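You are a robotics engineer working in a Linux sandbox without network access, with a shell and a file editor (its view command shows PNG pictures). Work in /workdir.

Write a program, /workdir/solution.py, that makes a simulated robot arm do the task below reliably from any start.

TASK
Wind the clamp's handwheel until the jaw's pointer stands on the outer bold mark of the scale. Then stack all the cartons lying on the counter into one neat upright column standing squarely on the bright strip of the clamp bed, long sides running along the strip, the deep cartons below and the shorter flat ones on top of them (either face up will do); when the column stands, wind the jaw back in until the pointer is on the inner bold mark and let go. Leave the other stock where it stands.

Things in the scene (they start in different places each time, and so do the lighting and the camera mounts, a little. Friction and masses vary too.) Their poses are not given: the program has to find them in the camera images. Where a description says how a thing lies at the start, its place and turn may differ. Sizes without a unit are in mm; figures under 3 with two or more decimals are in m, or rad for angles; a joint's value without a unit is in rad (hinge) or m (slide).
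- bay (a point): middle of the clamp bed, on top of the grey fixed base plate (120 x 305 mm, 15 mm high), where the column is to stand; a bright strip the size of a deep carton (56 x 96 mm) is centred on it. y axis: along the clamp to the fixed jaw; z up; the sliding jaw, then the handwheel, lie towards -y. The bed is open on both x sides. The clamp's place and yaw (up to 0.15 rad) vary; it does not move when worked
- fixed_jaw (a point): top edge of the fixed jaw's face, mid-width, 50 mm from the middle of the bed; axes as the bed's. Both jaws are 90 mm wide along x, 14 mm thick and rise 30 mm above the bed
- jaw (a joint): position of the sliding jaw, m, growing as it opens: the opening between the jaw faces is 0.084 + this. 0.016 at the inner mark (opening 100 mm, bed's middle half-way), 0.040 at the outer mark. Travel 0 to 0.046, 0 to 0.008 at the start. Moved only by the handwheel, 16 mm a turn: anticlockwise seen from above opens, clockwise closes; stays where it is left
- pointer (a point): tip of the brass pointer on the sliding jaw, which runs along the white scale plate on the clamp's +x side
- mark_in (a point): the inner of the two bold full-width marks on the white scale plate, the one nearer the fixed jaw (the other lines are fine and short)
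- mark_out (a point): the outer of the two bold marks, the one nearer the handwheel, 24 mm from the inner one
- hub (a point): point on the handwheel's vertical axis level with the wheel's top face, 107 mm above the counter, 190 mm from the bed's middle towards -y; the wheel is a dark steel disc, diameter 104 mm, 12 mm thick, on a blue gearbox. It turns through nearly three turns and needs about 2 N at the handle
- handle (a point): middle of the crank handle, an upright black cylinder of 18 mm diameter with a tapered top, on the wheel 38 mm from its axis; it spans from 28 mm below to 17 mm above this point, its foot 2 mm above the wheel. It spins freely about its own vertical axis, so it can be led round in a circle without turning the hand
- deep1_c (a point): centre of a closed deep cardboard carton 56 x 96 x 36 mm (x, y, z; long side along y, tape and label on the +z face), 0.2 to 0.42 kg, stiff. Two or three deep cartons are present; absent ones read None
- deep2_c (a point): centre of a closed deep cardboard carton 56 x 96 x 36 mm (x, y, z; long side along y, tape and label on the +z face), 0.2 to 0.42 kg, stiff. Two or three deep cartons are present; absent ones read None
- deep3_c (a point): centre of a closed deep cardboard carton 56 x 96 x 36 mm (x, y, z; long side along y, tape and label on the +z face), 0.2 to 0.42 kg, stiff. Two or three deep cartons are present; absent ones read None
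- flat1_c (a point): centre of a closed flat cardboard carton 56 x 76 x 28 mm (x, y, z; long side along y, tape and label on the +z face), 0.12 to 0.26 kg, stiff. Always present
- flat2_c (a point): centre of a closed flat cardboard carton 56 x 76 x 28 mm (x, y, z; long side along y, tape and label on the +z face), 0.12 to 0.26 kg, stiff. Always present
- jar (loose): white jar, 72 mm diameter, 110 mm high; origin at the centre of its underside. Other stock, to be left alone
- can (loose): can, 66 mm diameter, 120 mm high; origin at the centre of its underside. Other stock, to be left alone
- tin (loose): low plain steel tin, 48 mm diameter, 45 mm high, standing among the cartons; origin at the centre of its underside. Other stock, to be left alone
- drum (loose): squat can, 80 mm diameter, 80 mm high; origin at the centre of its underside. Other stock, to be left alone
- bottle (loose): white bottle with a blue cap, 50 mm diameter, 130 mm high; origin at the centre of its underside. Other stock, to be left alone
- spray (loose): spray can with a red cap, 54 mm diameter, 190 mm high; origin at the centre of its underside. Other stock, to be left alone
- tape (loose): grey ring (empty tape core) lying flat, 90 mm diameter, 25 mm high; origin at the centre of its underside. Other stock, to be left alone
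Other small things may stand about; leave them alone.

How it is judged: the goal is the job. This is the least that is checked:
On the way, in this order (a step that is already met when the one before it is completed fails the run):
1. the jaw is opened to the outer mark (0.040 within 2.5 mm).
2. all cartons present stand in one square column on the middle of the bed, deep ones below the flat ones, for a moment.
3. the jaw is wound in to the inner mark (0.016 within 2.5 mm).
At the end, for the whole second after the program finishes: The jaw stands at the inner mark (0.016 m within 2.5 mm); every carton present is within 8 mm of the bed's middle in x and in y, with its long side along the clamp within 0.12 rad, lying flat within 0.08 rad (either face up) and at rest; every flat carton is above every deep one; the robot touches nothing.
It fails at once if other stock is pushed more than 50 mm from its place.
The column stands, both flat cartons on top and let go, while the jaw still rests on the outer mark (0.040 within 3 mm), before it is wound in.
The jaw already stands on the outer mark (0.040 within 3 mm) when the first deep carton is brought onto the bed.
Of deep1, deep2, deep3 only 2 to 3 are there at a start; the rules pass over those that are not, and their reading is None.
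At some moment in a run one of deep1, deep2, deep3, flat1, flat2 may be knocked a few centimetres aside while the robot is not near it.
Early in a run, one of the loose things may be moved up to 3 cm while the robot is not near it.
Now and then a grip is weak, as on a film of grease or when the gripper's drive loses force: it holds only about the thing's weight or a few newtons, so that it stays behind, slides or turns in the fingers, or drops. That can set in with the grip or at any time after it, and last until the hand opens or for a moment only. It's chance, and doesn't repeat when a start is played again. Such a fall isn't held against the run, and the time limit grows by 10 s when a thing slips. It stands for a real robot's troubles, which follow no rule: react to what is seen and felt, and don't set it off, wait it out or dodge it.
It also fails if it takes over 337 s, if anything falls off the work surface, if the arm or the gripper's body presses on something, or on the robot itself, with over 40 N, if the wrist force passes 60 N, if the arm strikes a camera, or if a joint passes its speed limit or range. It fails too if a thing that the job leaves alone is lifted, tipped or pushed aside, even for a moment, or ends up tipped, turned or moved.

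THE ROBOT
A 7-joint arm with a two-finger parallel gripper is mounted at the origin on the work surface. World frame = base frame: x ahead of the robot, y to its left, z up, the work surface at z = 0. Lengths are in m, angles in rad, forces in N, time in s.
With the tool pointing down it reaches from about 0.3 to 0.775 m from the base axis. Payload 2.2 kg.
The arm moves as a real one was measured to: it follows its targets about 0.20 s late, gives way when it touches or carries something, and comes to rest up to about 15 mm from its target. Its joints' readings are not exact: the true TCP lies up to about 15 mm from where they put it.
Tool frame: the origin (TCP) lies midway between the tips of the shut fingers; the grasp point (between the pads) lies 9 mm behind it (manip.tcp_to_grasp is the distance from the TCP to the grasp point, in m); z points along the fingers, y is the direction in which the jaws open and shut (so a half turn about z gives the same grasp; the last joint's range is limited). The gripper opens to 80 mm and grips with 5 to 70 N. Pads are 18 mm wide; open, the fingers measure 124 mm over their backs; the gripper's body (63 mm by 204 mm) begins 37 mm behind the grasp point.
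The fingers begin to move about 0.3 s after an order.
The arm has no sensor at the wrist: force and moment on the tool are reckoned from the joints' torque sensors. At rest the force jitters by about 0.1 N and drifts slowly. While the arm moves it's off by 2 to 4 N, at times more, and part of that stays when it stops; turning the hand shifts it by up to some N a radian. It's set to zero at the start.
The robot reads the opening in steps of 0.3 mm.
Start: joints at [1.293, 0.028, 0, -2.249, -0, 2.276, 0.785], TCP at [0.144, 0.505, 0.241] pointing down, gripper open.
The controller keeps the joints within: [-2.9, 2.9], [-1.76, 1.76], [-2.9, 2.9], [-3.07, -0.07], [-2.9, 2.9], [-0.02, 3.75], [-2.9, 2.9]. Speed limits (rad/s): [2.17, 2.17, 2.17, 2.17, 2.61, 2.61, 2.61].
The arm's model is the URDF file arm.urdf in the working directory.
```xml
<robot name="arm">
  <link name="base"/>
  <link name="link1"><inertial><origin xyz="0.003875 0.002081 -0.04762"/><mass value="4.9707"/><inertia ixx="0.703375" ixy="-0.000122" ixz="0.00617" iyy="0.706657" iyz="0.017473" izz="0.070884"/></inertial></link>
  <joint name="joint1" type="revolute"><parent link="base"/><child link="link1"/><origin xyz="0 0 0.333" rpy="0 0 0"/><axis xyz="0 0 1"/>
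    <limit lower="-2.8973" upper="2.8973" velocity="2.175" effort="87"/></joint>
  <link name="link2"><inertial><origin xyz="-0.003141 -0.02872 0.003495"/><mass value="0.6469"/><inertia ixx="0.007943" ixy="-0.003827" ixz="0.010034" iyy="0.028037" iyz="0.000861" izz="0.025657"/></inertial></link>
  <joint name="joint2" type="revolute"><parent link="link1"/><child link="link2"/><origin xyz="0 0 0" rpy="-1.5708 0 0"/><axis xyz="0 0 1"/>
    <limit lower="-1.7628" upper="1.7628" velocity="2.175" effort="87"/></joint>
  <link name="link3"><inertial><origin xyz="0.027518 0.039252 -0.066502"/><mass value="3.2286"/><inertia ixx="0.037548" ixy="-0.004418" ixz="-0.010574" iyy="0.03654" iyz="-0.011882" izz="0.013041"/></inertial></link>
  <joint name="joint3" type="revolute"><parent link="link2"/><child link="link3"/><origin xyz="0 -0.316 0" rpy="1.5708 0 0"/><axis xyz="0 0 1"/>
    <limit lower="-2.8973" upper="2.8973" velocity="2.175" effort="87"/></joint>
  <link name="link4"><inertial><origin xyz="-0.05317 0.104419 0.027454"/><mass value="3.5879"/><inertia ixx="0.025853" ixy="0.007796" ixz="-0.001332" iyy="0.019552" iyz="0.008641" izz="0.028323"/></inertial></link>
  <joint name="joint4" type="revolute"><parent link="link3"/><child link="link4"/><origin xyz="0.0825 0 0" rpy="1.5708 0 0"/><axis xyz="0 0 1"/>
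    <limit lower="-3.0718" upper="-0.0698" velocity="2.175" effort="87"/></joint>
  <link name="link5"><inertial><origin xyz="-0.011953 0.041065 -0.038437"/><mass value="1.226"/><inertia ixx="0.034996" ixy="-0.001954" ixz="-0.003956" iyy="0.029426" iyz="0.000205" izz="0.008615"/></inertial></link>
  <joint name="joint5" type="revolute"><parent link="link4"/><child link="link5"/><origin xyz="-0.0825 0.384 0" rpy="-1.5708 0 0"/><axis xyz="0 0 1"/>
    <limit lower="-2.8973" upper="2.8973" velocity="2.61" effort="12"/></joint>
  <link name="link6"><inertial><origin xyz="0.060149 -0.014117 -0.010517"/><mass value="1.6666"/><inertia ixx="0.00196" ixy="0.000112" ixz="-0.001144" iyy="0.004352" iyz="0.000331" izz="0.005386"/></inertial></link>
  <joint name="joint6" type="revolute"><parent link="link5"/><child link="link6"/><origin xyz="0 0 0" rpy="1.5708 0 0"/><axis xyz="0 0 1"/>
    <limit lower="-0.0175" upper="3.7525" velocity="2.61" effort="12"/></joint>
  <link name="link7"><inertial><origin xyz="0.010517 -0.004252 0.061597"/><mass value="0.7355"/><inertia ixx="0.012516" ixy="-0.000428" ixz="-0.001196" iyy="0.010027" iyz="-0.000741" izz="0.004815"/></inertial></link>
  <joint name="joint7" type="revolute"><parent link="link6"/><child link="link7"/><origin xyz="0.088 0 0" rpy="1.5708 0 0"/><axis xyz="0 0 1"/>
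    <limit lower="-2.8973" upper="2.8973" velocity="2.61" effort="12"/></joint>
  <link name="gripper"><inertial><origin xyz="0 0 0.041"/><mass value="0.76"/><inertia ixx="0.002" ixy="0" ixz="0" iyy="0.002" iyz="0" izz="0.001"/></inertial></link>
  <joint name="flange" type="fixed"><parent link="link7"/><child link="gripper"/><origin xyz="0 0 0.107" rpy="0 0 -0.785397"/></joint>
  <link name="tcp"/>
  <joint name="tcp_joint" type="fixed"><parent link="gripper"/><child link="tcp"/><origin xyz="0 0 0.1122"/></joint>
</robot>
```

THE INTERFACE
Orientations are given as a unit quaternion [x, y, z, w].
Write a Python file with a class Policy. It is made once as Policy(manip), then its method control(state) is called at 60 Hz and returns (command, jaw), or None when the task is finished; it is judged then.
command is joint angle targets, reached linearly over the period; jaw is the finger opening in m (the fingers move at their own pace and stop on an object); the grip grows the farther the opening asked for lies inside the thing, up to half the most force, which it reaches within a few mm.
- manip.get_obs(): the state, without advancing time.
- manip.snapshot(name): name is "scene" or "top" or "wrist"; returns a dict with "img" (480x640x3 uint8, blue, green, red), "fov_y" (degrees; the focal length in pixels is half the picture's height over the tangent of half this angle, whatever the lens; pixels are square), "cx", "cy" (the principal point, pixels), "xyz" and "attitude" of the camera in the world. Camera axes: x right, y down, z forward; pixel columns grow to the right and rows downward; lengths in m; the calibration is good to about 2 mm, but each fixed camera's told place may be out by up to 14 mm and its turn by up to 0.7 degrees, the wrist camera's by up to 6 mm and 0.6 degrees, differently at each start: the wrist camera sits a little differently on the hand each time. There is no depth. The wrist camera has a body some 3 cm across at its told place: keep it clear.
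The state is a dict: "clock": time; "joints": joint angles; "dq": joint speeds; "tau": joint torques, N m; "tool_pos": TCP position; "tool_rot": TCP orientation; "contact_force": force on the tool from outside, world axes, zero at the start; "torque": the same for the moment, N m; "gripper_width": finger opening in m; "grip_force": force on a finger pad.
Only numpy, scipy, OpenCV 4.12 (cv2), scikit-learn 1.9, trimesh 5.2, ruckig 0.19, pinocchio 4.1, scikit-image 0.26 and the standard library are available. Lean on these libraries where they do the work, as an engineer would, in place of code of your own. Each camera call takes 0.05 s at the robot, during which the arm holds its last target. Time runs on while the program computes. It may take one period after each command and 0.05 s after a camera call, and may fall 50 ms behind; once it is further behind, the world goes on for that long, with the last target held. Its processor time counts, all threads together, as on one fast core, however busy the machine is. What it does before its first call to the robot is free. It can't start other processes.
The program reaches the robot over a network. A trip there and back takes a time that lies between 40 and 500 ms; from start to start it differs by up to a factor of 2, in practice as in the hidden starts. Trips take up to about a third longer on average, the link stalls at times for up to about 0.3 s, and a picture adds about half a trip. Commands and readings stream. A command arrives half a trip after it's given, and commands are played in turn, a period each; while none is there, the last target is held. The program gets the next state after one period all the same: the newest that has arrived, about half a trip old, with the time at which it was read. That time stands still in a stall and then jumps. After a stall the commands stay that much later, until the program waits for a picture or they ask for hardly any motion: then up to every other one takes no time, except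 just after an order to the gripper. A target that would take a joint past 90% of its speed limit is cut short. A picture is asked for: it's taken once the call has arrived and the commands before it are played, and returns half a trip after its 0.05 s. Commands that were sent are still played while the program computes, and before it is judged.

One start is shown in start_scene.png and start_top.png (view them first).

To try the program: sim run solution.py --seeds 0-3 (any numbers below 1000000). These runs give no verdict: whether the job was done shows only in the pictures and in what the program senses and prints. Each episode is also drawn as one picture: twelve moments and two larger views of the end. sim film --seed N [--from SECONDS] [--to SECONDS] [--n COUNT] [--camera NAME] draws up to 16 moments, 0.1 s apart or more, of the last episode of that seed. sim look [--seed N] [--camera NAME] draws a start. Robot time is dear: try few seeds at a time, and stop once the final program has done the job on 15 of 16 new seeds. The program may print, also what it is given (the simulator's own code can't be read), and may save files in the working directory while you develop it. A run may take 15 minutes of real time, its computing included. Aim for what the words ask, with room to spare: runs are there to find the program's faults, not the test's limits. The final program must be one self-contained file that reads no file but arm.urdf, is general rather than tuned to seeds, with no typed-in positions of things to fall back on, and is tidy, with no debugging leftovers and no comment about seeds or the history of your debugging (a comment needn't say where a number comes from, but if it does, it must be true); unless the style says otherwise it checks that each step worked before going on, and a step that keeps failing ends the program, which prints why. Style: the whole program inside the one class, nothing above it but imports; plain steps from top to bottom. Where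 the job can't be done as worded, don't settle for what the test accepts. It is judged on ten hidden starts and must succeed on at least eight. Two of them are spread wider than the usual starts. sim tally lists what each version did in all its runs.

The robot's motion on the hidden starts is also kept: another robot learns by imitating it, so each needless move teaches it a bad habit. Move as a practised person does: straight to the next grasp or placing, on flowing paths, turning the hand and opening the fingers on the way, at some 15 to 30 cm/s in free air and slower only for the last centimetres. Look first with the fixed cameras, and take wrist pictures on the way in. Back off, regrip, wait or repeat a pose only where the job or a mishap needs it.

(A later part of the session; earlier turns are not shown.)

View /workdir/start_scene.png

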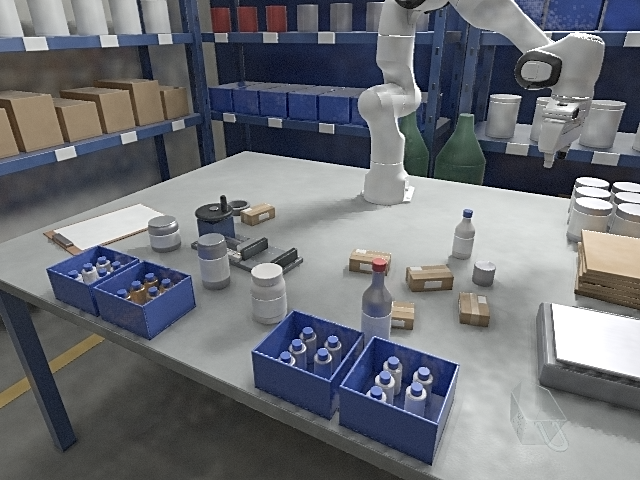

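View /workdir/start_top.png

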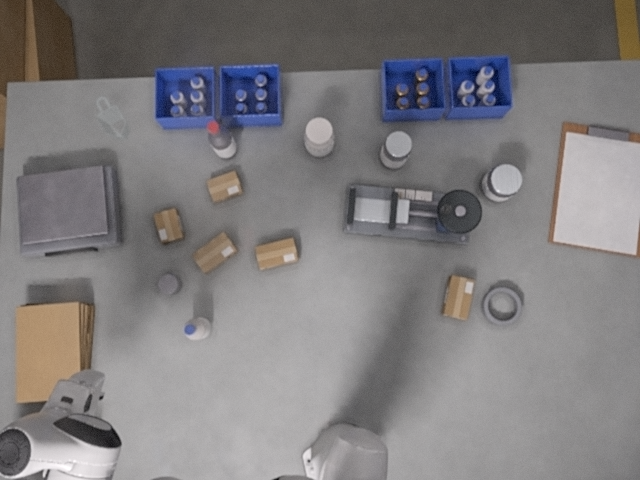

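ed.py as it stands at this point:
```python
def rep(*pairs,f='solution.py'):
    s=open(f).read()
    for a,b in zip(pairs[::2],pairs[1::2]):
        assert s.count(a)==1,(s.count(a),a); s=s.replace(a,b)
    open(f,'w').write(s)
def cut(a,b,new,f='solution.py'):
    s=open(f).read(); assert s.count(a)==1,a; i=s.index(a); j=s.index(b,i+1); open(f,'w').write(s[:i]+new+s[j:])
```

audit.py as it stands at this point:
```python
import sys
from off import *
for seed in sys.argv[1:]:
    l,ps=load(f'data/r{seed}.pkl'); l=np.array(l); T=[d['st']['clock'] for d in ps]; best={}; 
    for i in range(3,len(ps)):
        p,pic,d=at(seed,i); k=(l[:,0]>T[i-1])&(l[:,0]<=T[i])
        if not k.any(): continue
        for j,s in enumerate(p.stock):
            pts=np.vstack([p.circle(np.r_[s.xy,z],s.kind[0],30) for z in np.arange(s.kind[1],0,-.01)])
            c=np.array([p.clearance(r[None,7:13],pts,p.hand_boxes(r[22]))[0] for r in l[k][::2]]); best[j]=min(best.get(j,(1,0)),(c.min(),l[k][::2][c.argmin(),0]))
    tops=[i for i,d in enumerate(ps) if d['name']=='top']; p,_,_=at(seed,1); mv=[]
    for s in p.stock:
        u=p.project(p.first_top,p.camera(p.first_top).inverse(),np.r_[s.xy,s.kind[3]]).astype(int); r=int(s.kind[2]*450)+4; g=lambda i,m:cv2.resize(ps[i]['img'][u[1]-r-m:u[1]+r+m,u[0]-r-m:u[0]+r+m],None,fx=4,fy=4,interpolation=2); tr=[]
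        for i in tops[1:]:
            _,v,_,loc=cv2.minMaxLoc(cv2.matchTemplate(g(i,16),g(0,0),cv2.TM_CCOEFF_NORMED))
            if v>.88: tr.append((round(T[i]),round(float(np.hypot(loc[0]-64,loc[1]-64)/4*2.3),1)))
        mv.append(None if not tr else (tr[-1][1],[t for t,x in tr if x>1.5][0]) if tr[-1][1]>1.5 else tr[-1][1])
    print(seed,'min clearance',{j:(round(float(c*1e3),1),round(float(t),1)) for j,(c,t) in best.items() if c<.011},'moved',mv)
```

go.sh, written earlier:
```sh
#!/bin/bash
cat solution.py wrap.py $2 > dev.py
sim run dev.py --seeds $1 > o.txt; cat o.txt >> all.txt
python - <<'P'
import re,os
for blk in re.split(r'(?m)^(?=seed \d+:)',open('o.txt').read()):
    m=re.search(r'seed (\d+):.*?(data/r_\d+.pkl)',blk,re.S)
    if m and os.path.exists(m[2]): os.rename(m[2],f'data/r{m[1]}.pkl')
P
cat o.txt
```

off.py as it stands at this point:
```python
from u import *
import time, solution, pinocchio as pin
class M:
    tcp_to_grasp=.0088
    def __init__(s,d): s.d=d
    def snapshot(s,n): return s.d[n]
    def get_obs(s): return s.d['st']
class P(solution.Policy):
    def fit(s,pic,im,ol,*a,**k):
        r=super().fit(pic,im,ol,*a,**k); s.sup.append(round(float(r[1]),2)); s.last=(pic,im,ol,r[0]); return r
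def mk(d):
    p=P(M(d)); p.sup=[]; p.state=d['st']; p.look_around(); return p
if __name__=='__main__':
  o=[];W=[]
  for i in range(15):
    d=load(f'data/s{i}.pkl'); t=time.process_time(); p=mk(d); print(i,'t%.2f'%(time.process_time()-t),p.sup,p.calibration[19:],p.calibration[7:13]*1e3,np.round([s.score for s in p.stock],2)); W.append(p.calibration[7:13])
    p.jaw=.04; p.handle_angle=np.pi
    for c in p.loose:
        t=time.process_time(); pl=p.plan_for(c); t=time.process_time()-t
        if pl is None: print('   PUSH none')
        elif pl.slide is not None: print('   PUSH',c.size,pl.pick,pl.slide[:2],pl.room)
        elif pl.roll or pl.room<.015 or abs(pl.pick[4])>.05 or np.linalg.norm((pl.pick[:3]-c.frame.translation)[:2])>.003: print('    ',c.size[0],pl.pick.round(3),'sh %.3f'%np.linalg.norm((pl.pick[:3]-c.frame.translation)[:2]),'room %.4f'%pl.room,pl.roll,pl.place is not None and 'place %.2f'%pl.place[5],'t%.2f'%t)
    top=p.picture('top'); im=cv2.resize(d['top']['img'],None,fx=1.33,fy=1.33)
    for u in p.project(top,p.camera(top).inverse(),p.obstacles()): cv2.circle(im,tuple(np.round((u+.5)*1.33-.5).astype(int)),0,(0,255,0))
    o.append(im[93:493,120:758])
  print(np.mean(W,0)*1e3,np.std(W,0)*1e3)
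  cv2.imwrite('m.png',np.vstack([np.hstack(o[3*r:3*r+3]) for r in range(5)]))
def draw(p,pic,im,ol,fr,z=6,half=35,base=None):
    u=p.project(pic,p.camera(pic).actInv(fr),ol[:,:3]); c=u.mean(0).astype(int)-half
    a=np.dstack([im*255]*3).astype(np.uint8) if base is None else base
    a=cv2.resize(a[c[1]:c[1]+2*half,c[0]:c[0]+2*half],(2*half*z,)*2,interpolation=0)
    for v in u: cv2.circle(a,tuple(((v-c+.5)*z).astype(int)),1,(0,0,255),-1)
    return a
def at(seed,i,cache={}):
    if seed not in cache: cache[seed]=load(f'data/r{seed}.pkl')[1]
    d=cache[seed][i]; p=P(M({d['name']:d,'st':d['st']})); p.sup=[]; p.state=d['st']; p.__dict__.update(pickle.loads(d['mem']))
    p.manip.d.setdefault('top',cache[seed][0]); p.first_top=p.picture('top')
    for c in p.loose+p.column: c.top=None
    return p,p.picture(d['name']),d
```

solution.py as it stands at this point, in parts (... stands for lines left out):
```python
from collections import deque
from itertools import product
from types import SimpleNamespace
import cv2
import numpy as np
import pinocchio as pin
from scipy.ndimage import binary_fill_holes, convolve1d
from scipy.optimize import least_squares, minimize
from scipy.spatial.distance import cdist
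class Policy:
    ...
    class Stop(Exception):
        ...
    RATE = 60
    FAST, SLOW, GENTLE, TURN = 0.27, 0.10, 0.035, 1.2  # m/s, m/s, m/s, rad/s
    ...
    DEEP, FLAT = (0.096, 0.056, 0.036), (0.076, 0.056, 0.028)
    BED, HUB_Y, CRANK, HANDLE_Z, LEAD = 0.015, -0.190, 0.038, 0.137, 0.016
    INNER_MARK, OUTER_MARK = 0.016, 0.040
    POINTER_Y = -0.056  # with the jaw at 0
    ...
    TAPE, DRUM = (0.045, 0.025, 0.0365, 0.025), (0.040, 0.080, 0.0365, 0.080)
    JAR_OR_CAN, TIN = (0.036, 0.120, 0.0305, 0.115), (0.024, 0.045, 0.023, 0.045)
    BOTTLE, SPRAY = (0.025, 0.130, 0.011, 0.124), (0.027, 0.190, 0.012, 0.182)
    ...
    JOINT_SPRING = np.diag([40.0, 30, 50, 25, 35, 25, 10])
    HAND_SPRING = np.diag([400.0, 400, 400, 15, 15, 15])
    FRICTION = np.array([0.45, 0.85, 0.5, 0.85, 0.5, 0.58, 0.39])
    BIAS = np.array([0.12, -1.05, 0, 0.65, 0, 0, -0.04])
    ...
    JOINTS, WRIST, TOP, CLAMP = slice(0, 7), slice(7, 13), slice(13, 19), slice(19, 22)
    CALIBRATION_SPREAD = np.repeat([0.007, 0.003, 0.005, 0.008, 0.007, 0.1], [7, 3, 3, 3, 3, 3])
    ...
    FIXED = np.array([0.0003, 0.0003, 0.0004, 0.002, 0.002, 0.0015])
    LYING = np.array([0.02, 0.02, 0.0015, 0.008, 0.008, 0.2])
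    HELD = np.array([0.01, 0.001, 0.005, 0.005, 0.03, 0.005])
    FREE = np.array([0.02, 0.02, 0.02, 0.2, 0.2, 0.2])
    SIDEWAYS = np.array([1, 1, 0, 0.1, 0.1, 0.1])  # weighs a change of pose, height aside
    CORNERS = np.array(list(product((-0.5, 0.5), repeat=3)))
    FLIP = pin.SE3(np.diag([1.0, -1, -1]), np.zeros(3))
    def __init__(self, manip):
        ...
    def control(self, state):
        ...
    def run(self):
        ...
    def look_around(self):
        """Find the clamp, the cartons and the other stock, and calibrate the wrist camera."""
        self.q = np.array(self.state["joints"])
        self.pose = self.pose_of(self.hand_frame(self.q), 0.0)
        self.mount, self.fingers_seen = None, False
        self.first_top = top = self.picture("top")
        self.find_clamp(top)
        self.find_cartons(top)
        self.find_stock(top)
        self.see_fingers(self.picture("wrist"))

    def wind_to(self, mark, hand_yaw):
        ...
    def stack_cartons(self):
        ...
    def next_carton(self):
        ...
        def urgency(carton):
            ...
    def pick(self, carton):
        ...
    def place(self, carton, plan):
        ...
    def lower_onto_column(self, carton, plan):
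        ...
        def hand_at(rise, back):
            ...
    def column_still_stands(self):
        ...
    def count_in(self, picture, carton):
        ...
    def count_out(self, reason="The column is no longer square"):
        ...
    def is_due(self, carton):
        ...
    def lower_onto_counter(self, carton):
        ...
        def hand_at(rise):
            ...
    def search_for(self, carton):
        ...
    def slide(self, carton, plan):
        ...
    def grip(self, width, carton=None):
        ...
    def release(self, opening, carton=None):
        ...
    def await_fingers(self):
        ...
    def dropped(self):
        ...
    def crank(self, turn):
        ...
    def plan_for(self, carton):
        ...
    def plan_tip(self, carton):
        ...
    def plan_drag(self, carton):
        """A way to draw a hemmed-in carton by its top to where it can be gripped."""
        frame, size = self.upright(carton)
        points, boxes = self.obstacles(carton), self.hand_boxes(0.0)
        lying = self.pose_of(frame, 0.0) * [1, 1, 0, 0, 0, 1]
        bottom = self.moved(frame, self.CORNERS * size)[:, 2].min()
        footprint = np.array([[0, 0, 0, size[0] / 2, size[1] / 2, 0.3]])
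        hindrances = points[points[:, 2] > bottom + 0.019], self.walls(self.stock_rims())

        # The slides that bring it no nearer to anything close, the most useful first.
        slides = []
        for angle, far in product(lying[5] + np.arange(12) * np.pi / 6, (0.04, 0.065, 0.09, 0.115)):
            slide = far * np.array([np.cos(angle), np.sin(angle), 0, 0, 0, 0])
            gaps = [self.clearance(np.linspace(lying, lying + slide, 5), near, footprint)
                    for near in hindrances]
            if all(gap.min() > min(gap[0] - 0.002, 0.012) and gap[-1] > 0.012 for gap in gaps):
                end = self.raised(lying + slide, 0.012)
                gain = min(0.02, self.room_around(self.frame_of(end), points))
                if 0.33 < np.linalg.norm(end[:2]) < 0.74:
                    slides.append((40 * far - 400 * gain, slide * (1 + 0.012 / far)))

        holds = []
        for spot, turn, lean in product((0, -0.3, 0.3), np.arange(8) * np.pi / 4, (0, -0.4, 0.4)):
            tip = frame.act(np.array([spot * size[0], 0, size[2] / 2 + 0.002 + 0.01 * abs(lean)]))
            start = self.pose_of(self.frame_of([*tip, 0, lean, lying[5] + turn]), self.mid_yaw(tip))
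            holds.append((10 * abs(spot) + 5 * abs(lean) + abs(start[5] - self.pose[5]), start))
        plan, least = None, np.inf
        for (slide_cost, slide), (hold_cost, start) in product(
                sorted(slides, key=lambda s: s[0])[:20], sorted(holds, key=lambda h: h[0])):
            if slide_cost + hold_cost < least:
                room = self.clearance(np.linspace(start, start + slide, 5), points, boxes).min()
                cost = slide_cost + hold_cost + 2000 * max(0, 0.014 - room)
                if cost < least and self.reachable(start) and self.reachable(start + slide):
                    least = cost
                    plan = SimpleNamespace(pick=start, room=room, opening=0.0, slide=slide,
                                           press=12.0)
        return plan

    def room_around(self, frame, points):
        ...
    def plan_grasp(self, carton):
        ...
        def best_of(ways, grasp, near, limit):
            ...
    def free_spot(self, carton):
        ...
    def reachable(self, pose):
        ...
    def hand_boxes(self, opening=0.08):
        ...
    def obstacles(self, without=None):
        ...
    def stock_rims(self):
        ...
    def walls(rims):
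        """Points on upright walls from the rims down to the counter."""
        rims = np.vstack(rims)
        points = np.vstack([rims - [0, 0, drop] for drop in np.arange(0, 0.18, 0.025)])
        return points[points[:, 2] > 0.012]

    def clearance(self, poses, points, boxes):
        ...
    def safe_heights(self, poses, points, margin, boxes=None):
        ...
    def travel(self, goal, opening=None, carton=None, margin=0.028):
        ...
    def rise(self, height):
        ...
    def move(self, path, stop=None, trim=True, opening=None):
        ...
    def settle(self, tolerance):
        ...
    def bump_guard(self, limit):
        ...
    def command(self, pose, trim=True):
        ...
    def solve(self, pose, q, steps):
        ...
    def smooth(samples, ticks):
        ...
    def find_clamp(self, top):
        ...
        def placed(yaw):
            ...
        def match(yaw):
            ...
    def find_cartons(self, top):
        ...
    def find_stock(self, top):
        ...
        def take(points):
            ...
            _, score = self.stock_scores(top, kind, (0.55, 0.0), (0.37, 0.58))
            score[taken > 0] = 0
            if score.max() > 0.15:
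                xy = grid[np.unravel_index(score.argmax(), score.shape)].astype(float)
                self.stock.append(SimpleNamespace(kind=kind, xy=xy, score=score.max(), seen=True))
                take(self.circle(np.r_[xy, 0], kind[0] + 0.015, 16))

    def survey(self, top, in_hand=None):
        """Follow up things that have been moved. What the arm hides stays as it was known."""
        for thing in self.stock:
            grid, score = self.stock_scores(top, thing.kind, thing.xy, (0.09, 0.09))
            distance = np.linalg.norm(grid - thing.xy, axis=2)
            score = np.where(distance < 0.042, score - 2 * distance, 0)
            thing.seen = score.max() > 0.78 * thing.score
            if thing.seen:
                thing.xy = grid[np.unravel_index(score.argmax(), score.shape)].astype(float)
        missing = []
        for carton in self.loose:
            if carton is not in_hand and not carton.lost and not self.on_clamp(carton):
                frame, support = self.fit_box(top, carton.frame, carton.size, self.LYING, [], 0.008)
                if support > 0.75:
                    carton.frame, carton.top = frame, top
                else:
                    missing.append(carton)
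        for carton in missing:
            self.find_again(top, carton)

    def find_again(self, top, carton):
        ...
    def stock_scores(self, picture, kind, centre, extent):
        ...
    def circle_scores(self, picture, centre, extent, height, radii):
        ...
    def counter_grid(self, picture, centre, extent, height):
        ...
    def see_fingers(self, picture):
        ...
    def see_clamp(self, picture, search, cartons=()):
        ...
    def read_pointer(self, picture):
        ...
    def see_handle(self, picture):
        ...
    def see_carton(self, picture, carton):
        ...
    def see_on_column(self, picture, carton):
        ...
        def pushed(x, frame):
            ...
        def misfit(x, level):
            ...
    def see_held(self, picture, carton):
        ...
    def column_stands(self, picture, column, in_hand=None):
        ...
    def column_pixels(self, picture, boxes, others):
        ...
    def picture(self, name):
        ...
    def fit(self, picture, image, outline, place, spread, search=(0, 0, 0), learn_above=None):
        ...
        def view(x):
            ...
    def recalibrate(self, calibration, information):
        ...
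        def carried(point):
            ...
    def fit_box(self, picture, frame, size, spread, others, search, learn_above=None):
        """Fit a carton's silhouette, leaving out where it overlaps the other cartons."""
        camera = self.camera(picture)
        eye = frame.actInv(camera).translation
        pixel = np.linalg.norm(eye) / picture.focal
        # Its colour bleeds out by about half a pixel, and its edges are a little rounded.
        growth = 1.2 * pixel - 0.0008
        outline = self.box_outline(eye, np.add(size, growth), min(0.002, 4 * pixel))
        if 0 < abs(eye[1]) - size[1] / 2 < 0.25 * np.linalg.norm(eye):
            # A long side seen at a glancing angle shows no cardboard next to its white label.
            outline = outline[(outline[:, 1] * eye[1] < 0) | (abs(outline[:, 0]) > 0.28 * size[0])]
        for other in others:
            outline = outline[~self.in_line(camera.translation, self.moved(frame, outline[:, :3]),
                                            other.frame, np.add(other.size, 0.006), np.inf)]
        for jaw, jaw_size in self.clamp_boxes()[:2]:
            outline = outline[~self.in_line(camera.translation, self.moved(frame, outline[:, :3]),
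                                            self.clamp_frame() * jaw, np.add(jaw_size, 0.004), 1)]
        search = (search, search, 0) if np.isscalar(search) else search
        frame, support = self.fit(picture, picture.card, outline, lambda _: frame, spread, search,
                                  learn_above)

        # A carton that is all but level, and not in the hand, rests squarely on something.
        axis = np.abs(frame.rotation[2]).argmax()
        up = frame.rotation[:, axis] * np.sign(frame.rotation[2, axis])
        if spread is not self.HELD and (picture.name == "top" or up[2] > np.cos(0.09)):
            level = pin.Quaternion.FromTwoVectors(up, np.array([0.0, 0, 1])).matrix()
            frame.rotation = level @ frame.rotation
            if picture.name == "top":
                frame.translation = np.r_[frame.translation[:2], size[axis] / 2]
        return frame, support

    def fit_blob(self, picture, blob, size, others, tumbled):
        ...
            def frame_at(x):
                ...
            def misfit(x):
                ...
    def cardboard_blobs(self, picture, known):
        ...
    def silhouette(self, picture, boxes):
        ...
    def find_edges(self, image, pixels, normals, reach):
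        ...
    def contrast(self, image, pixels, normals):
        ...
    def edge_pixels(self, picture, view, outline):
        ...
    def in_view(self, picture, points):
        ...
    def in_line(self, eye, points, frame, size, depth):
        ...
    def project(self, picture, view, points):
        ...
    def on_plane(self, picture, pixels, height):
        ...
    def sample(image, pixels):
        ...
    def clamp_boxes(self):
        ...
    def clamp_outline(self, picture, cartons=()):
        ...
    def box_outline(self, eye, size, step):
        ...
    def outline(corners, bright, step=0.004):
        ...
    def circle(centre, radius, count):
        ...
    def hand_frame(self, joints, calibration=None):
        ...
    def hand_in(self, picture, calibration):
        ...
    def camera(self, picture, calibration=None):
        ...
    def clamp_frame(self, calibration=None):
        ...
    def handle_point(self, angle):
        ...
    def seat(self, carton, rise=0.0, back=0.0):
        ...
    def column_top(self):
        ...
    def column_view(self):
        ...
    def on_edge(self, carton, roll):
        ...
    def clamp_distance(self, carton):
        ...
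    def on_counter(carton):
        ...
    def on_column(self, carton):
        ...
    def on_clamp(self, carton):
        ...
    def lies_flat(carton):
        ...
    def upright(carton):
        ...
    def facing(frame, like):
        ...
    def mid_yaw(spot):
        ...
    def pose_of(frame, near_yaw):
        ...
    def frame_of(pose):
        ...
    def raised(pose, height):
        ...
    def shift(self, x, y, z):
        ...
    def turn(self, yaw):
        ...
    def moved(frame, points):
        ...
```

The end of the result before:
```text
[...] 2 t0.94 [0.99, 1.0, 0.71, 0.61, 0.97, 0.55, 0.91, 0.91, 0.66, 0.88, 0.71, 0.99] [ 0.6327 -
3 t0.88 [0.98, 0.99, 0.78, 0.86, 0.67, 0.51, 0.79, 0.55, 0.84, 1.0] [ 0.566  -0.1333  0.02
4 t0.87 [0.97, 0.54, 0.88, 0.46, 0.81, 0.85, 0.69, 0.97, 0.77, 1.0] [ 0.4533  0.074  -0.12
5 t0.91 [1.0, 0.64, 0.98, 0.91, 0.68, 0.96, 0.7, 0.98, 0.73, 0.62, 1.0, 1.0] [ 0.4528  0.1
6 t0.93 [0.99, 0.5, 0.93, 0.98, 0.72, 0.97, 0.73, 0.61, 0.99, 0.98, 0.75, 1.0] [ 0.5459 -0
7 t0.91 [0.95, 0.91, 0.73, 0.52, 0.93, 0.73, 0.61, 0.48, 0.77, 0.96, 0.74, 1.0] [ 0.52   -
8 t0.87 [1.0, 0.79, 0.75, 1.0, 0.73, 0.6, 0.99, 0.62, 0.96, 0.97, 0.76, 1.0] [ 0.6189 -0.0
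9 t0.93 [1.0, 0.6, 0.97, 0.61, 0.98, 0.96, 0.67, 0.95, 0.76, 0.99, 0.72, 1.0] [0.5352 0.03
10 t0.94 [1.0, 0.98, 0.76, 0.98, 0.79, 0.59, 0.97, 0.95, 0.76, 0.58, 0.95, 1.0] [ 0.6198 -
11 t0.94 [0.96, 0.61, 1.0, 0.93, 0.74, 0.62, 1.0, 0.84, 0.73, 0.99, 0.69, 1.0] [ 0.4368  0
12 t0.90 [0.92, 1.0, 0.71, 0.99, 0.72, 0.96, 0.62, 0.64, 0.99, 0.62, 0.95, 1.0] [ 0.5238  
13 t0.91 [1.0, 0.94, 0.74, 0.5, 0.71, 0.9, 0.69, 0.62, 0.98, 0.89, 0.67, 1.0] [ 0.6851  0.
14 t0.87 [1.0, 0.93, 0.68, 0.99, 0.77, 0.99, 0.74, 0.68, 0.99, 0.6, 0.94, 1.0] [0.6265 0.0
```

```bash
cd /workdir; python - <<'E'
from ed import *
rep("if 0 < abs(eye[1]) - size[1] / 2 < 0.25 * np.linalg.norm(eye):","if picture.name == \"wrist\" and 0 < abs(eye[1]) - size[1] / 2 < 0.25 * np.linalg.norm(eye):",
"            if all(gap.min() > min(gap[0] - 0.002, 0.012) and gap[-1] > 0.012 for gap in gaps):",
"            if all(gap.min() > min(gap[0] - 0.002, wanted) and gap[-1] > wanted\n                   for gap, wanted in zip(gaps, (0.005, 0.014))):",
"        self.find_stock(top)\n","        self.find_stock(top)\n        self.find_furniture(top)\n",
"    def survey(",'''    def find_furniture(self, top):
        """Keep clear of anything else that has a large, sharp outline, such as the scales."""
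        edges = cv2.Canny(cv2.convertScaleAbs(top.light, alpha=18), 45, 110)
        known = self.project(top, self.camera(top).inverse(), self.obstacles())
        for pixel in np.round(known).astype(int):
            cv2.circle(edges, pixel.tolist(), 9, 0, -1)
        edges = cv2.morphologyEx(edges, cv2.MORPH_CLOSE, np.ones((3, 3)))
        for contour in cv2.findContours(edges, cv2.RETR_EXTERNAL, cv2.CHAIN_APPROX_SIMPLE)[0]:
            hull = cv2.convexHull(contour)
            if cv2.contourArea(hull) > 3000:
                rim = self.on_plane(top, np.vstack([hull[:, 0], hull[0]]), 0.02) + [0, 0, 0.07]
                if rim[:, 0].min() > 0.15:  # what reaches back to the base is the arm itself
                    self.bulky.append(self.outline(rim, rim[0], 0.02)[:, :3])

    def survey(''')
rep("o.append(im[93:493,120:758])","o.append(cv2.resize(im[60:],(638,435),interpolation=3))",",0,(0,255,0))",",1,(0,255,0))",f='off.py')
E
export OMP_NUM_THREADS=1; python off.py | grep -vE "^[0-9]" | grep -c PUSH
```

View /workdir/m.png

```text
5
```

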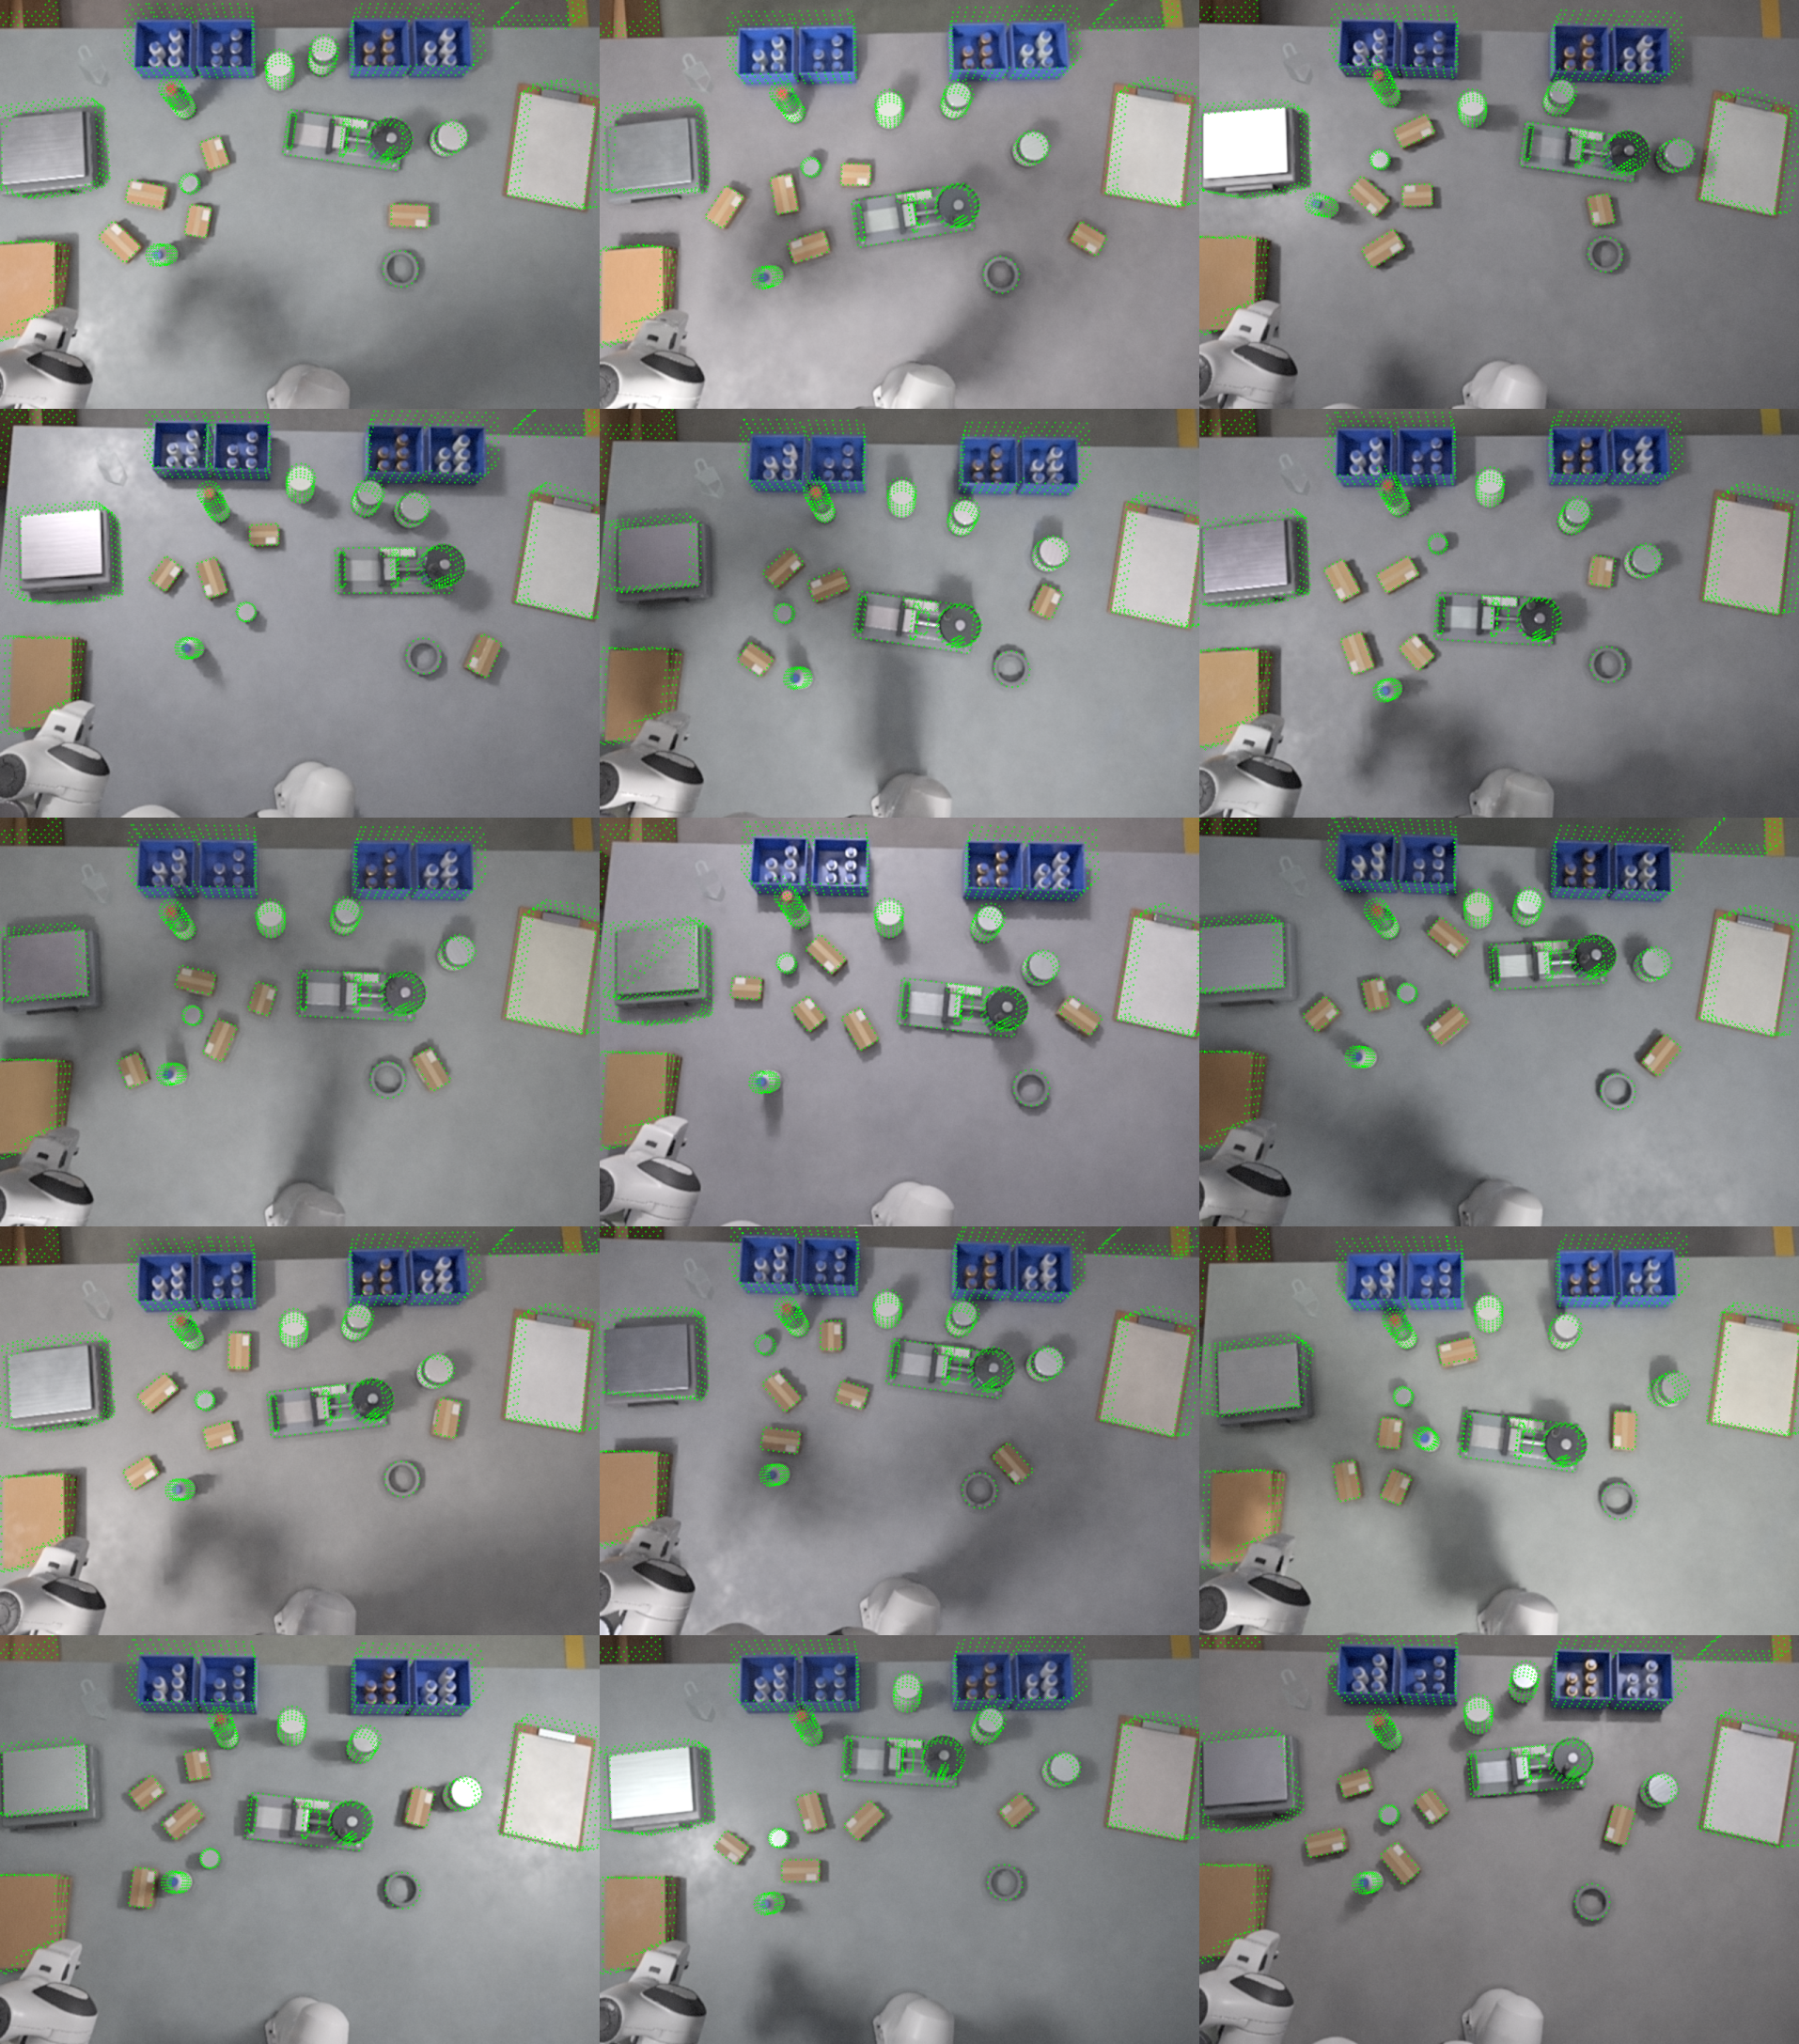

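```bash
cd /workdir; python - <<'E'
from ed import *
cut("            if cv2.contourArea(hull) > 3000:","    def survey(",'''            rim = self.on_plane(top, np.vstack([hull[:, 0], hull[0]]), 0.04) + [0, 0, 0.045]
            apart = all(cv2.pointPolygonTest(rim[:, :2].astype(np.float32), spot, True) < -0.04
                        for spot in workplaces)
            # What reaches back to the base is the arm itself.
            if cv2.contourArea(hull) > 3000 and apart and rim[:, 0].min() > 0.15:
                self.bulky.append(self.outline(rim, rim[0], 0.02)[:, :3])

''')
rep("        edges = cv2.morphologyEx(edges, cv2.MORPH_CLOSE, np.ones((3, 3)))\n","""        edges = cv2.morphologyEx(edges, cv2.MORPH_CLOSE, np.ones((3, 3)))
        workplaces = [frame.translation[:2].tolist()
                      for frame in [self.clamp_frame()] + [c.frame for c in self.loose]]
""",
"        rims = np.vstack(rims)\n","        rims = np.vstack(rims)\n        rims = rims[np.linalg.norm(rims[:, :2], axis=1) < 0.93]\n")
E
cat > hook2.py <<'E'


Logged = Policy
class Policy(Logged):
    """dev only: lets go of things at bad moments"""
    CASES={362:[('side',1),('near',2,.13)],351:[('end',0),('side',3)],344:[('near',2,.06)],361:[('crank',),('near',0,.075)]}
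    todo=None; force_open=0; fake_w=0; carrying=False
    def control(s,st):
        if s.todo is None and s.pics: s.todo=list(s.CASES[int(s.pics[0]['xyz'][0]*1e3)])
        k=s.todo[0] if s.todo else ('',)
        if k[0]=='near' and s.carrying and len(s.column)==k[1] and np.linalg.norm(s.pose[:2]-s.calibration[19:21])<k[2]+.03 or k[0]=='crank' and st['clock']>8.5:
            s.say('SABOTAGE',s.todo.pop(0)); s.force_open=1
        if s.force_open and st['grip_force']<.1: st=dict(st,gripper_width=0.); s.force_open=0; s.fake_w=1
        r=super().control(st)
        return (r[0],.062) if r and s.force_open else r
    def lower_onto_column(s,c,pl):
        k=s.todo[0] if s.todo else ('',)
        if k[0] in ('side','end') and len(s.column)==k[1]:
            s.say('SABOTAGE',s.todo.pop(0)); xy=s.free_spot(c); b=np.arctan2(xy[1],xy[0])
            if k[0]=='side':
                yield from s.travel(np.r_[xy,.16,0,0,b+1.57],carton=c); yield from s.move([(np.r_[xy,.16,-1.0,0,b+1.57],.2),(np.r_[xy,.072,-1.0,0,b+1.57],.1)])
            else:
                yield from s.travel(np.r_[xy,.16,0,0,b+3.14],carton=c); yield from s.move([(np.r_[xy,.16,0,-1.3,b+3.14],.2),(np.r_[xy,.055,0,-1.3,b+3.14],.1)])
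            s.load=0; yield from s.release(.08,c); yield from s.rise(.12); yield from s.move([(s.pose*[1,1,1,0,0,1],.2)])
            s.state=dict(s.state,gripper_width=0.); return False
        s.carrying=True; r=yield from super().lower_onto_column(c,pl); s.carrying=False; return r
E
export OMP_NUM_THREADS=1; python off.py | grep PUSH; ./go.sh 2,8,20,23 hook2.py | grep -vE "pointer True|clamp#.* (0.9|1.0)"; python audit.py 2 8 20 23
```

```text
   PUSH (0.096, 0.056, 0.036) [ 0.4619  0.4891  0.038  -0.     -0.      0.9893] [-0.0769  0.0045] 0.022999999999999993
   PUSH (0.096, 0.056, 0.036) [ 0.6667  0.241   0.038  -0.     -0.      1.2563] [-0.0519  0.0027] 0.01844335606635373
   PUSH (0.096, 0.056, 0.036) [ 0.6885  0.1364  0.038   0.     -0.      1.6824] [-0.0602  0.048 ] 0.01627347140995515
   PUSH (0.076, 0.056, 0.028) [ 0.4483  0.3144  0.03   -0.     -0.      1.4567] [0.0088 0.0765] 0.031000000000000014
   PUSH (0.096, 0.056, 0.036) [ 0.3782  0.2745  0.038   0.      0.     -0.8544] [-0.0769 -0.067 ] 0.02895642256522825
seed 2: ran (80.38 s, 1.52 s of it while the program computed)
  peaks (forces smoothed over 0.04 s; joint_speed as a share of its limit): {'wrist_N': 10.96, 'joint_speed': 0.52}
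  printed:
      4.5 handle 1.83 phase -0.01
     16.1 carton#5 3 True 1.0 [-2.9 -0.5 -0.2] z 0.0178 [0. 0. 1.]
     18.5 plan 3 [ 0.349  0.305  0.011  0.    -0.     2.15 ] shift 0.000 room 0.0208 -0.36 1.4
     20.9 held#7 [0.95] [0.1, -0.1, -1.1, -0.6, -19.5, -3.3]
     24.0 COLUMN#9 1 True (1.0, [-1.0, -1.2, -0.6, 0.0, 0.0, -2.7])
     26.8 carton#10 2 True 0.88 [-1.8 -1.8 -1.7] z 0.0163 [ 0. -0.  1.]
     30.9 plan 2 [ 0.664  0.203  0.009  0.    -0.18   2.026] shift 0.033 room 0.0117 -0.24 1.5
     34.4 held#12 [0.95] [0.9, -1.3, 1.3, 1.3, 15.2, -22.4]
     37.0 COLUMN#14 2 True (0.88, [-0.2, 2.9, -0.6, 0.0, 0.0, -33.2])
     39.7 carton#15 4 True 0.89 [-3.6 -1.6  0.3] z 0.0183 [-0. -0.  1.]
     42.0 plan 4 [ 0.479  0.344  0.011  0.    -0.18   0.867] shift 0.000 room 0.0168 0 1.4
     44.6 SABOTAGE ('near', 2, 0.06)
     45.1 held#17 [0.27, 0.31, 0.32, 0.34, 0.19, 0.22, 0.18, 0.06, 0.1, 0.1, 0.1, 0.06, 0.05, 0.04] False
    A carton isn't seen where it should be in the fingers.
    A carton slipped out of the fingers.
     46.5 carton#18 4 True 0.93 [-10.7  28.2 -54.5] z 0.1039 [ 0. -0.  1.]
     49.0 plan 4 [ 0.608 -0.101  0.103  0.    -0.     1.408] shift 0.000 room 0.0159 0 1.4
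     49.6 held#20 [0.94] [0.8, -0.1, 1.0, 1.4, 4.7, -0.9]
     52.0 COLUMN#22 3 True (0.99, [0.8, 0.5, -0.4, 0.0, 0.0, -0.6])
     54.1 carton#23 1 True 0.91 [-0.4 -0.7  0.5] z 0.0145 [0. 0. 1.]
     56.1 plan 1 [ 0.485  0.221  0.01   0.    -0.     1.627] shift 0.000 room 0.0411 0 1.4
     58.0 held#25 [0.92] [-0.6, 0.0, -0.8, -0.1, 0.7, -1.9]
     61.0 COLUMN#27 4 True (0.94, [1.2, 0.2, -0.6, 0.0, 0.0, -1.3])
     62.8 carton#28 0 True 1.0 [-29.5  38.9  -0.2] z 0.0138 [0. 0. 1.]
     65.4 plan 0 [ 0.426 -0.221  0.009  0.    -0.     0.183] shift 0.000 room 0.0339 0 1.4
     67.5 held#30 [0.98] [-0.1, -0.0, -0.4, 0.1, -4.2, -2.5]
     69.7 COLUMN#31 5 True (0.97, [0.5, 0.7, -0.6, 0.0, 0.0, -4.0])
     71.1 handle 3.10 phase -0.01
    Done: 5 cartons stacked, jaw at 16.2 mm.
    data/r_344272.pkl [1.1, 5.3, 4.4, -10.4, 16.3, -7.0, -2.2, -1.2, -3.8, -1.6, 1.7, -4.3, -5.6]
seed 8: ran (94.26 s, 1.44 s of it while the program computed)
  peaks (forces smoothed over 0.04 s; joint_speed as a share of its limit): {'wrist_N': 14.83, 'joint_speed': 0.51}
  printed:
      4.1 handle 1.91 phase -0.06
      8.5 SABOTAGE ('crank',)
    The winding was broken off; taking the handle again.
     10.6 handle 1.17 phase 0.23
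     21.2 carton#8 3 True 1.0 [-2.2 -5.  -2.5] z 0.0155 [0. 0. 1.]
     23.4 plan 3 [ 0.456  0.134  0.015 -0.    -0.     2.295] shift 0.000 room 0.0156 -0.12 1.6
     24.3 SABOTAGE ('near', 0, 0.075)
    A carton slipped out of the fingers.
     25.5 carton#10 3 True 0.88 [ 25.4 -50.7 -57.1] z 0.0456 [0.29 0.02 0.96]
     28.7 plan 3 [ 0.592 -0.052  0.039  0.016 -0.297  1.817] shift 0.002 room 0.0189 -0.12 1.6
     29.9 held#12 [0.83] [0.8, 0.1, -0.9, -2.0, -13.6, -1.2]
     33.1 COLUMN#14 1 True (1.0, [-0.2, -0.4, -1.1, 0.0, 0.0, 6.0])
     36.0 carton#15 2 True 0.86 [ 0.3  2.2 -0.7] z 0.0173 [ 0. -0.  1.]
     38.1 plan 2 [ 0.39  -0.419  0.016 -0.    -0.     2.441] shift 0.000 room 0.0614 -0.12 1.6
     40.4 held#17 [1.0] [0.4, -0.1, -0.1, 0.6, 4.4, 4.5]
     43.0 COLUMN#19 2 True (1.0, [0.3, 2.6, -0.0, -0.0, 0.0, 1.8])
     45.2 carton#20 4 True 0.99 [ 0.9 -1.3 -0.9] z 0.0171 [-0. -0.  1.]
     47.8 slide 4 [ 0.687  0.137  0.037  0.    -0.     1.693] [-0.061  0.047  0.   ] room 0.0168 12.0
    A carton can't be gripped as it lies; shifting it with the fingertips.
     51.3 carton#21 4 True 0.99 [-1.1  2.5  0.2] z 0.0173 [-0. -0.  1.]
     54.0 plan 4 [0.635 0.18  0.016 0.    0.    0.878] shift 0.000 room 0.0147 0 1.6
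     56.4 held#23 [1.0] [0.2, -0.2, 0.2, -0.2, 1.1, 1.0]
     59.1 COLUMN#25 3 True (1.0, [1.0, 0.9, -0.9, 0.0, -0.0, 2.8])
     61.8 carton#26 0 True 0.84 [ 2.7 -2.6  0.3] z 0.0143 [0. 0. 1.]
     64.8 plan 0 [ 0.48   0.457  0.009 -0.    -0.     2.348] shift 0.000 room 0.0115 0 1.6
    A carton slipped out of the fingers.
     66.3 carton#28 0 True 0.92 [ -0.5  -0.5 -19.8] z 0.0156 [ 0. -0.  1.]
     69.0 plan 0 [ 0.478  0.455  0.011  0.    -0.     2.351] shift 0.006 room 0.0143 0 1.6
     72.0 held#30 [1.0] [-0.1, -0.3, -2.5, -0.3, 5.4, -0.4]
     74.2 COLUMN#32 4 True (1.0, [0.3, 0.8, -1.3, 0.0, 0.0, -6.7])
     76.7 carton#33 1 True 1.0 [-0.5 -1.5 -0.7] z 0.0133 [0. 0. 1.]
     78.8 plan 1 [ 0.538  0.397  0.008  0.    -0.     0.258] shift 0.000 room 0.0286 0 1.6
     81.1 held#35 [1.0] [-0.6, -0.2, 0.2, -0.2, 7.0, -0.8]
     83.3 COLUMN#36 5 True (1.0, [0.2, 0.7, -1.2, -0.0, -0.0, 0.7])
     84.8 handle 3.13 phase -0.04
    Done: 5 cartons stacked, jaw at 16.3 mm.
    data/r_361760.pkl [-6.1, 7.8, 3.5, -6.2, 17.0, -6.8, -4.0, 1.8, -1.6, 1.3, 2.5, -4.5, -6.3]
seed 20: stopped at 32.33 s: the force at the wrist passed 60 N (32.33 s, 0.45 s of it while the program computed)
  peaks (forces smoothed over 0.04 s; joint_speed as a share of its limit): {'wrist_N': 60.04, 'joint_speed': 0.57}
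  printed:
      3.9 handle 0.20 phase -0.11
     14.6 carton#5 2 True 0.79 [-2.7  2.3 -0.2] z 0.0178 [-0.  0.  1.]
     16.6 plan 2 [ 0.465 -0.405  0.017 -0.     0.     1.379] shift 0.008 room 0.0168 0 1.6
     19.3 held#7 [0.87] [1.7, -0.1, -0.5, 0.9, 2.6, 10.7]
     22.9 COLUMN#9 1 True (1.0, [-0.3, 2.1, -0.8, 0.0, -0.0, 8.3])
     24.9 carton#10 3 True 0.99 [-1.  -1.5  1.4] z 0.0194 [0. 0. 1.]
     27.1 plan 3 [ 0.563  0.323  0.012  0.    -0.     0.445] shift 0.000 room 0.0378 0 1.6
     27.1 SABOTAGE ('side', 1)
seed 23: stopped at 20.57 s: the arm or the gripper's body pressed on something with over 40 N (arm wrist2 on table_c0) (20.57 s, 0.25 s of it while the program computed)
  peaks (forces smoothed over 0.04 s; joint_speed as a share of its limit): {'wrist_N': 21.38, 'joint_speed': 0.97}
  printed:
      3.7 handle 1.06 phase -0.09
     15.4 carton#5 2 True 0.85 [2.4 0.6 0.7] z 0.0187 [0. 0. 1.]
     17.6 plan 2 [ 0.567 -0.385  0.018  0.    -0.     2.672] shift 0.000 room 0.0441 0 1.4
     17.6 SABOTAGE ('end', 0)
seed 2 drawn, picture: /workdir/pics/film_32_2.png
seed 8 drawn, picture: /workdir/pics/film_32_8.png
seed 20 drawn, picture: /workdir/pics/film_32_20.png
seed 23 drawn, picture: /workdir/pics/film_32_23.png
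4 run
2 min clearance {0: (8.4, 31.8), 4: (3.9, 25.0)} moved [0.0, 0.0, 0.0, 0.0, 0.0, 0.0, 0.0]
8 min clearance {0: (11.0, 54.8), 4: (3.2, 34.1)} moved [0.0, 0.8, 0.0, (1.8, 93), 0.8, 0.0, 0.0]
20 min clearance {} moved [0.0, 0.0, 0.0, 0.0, 0.8, 0.0, 0.0]
23 min clearance {5: (9.6, 35.7)} moved [0.0, 0.0, 0.0, 0.0, 0.0, 0.0, 0.0]
```

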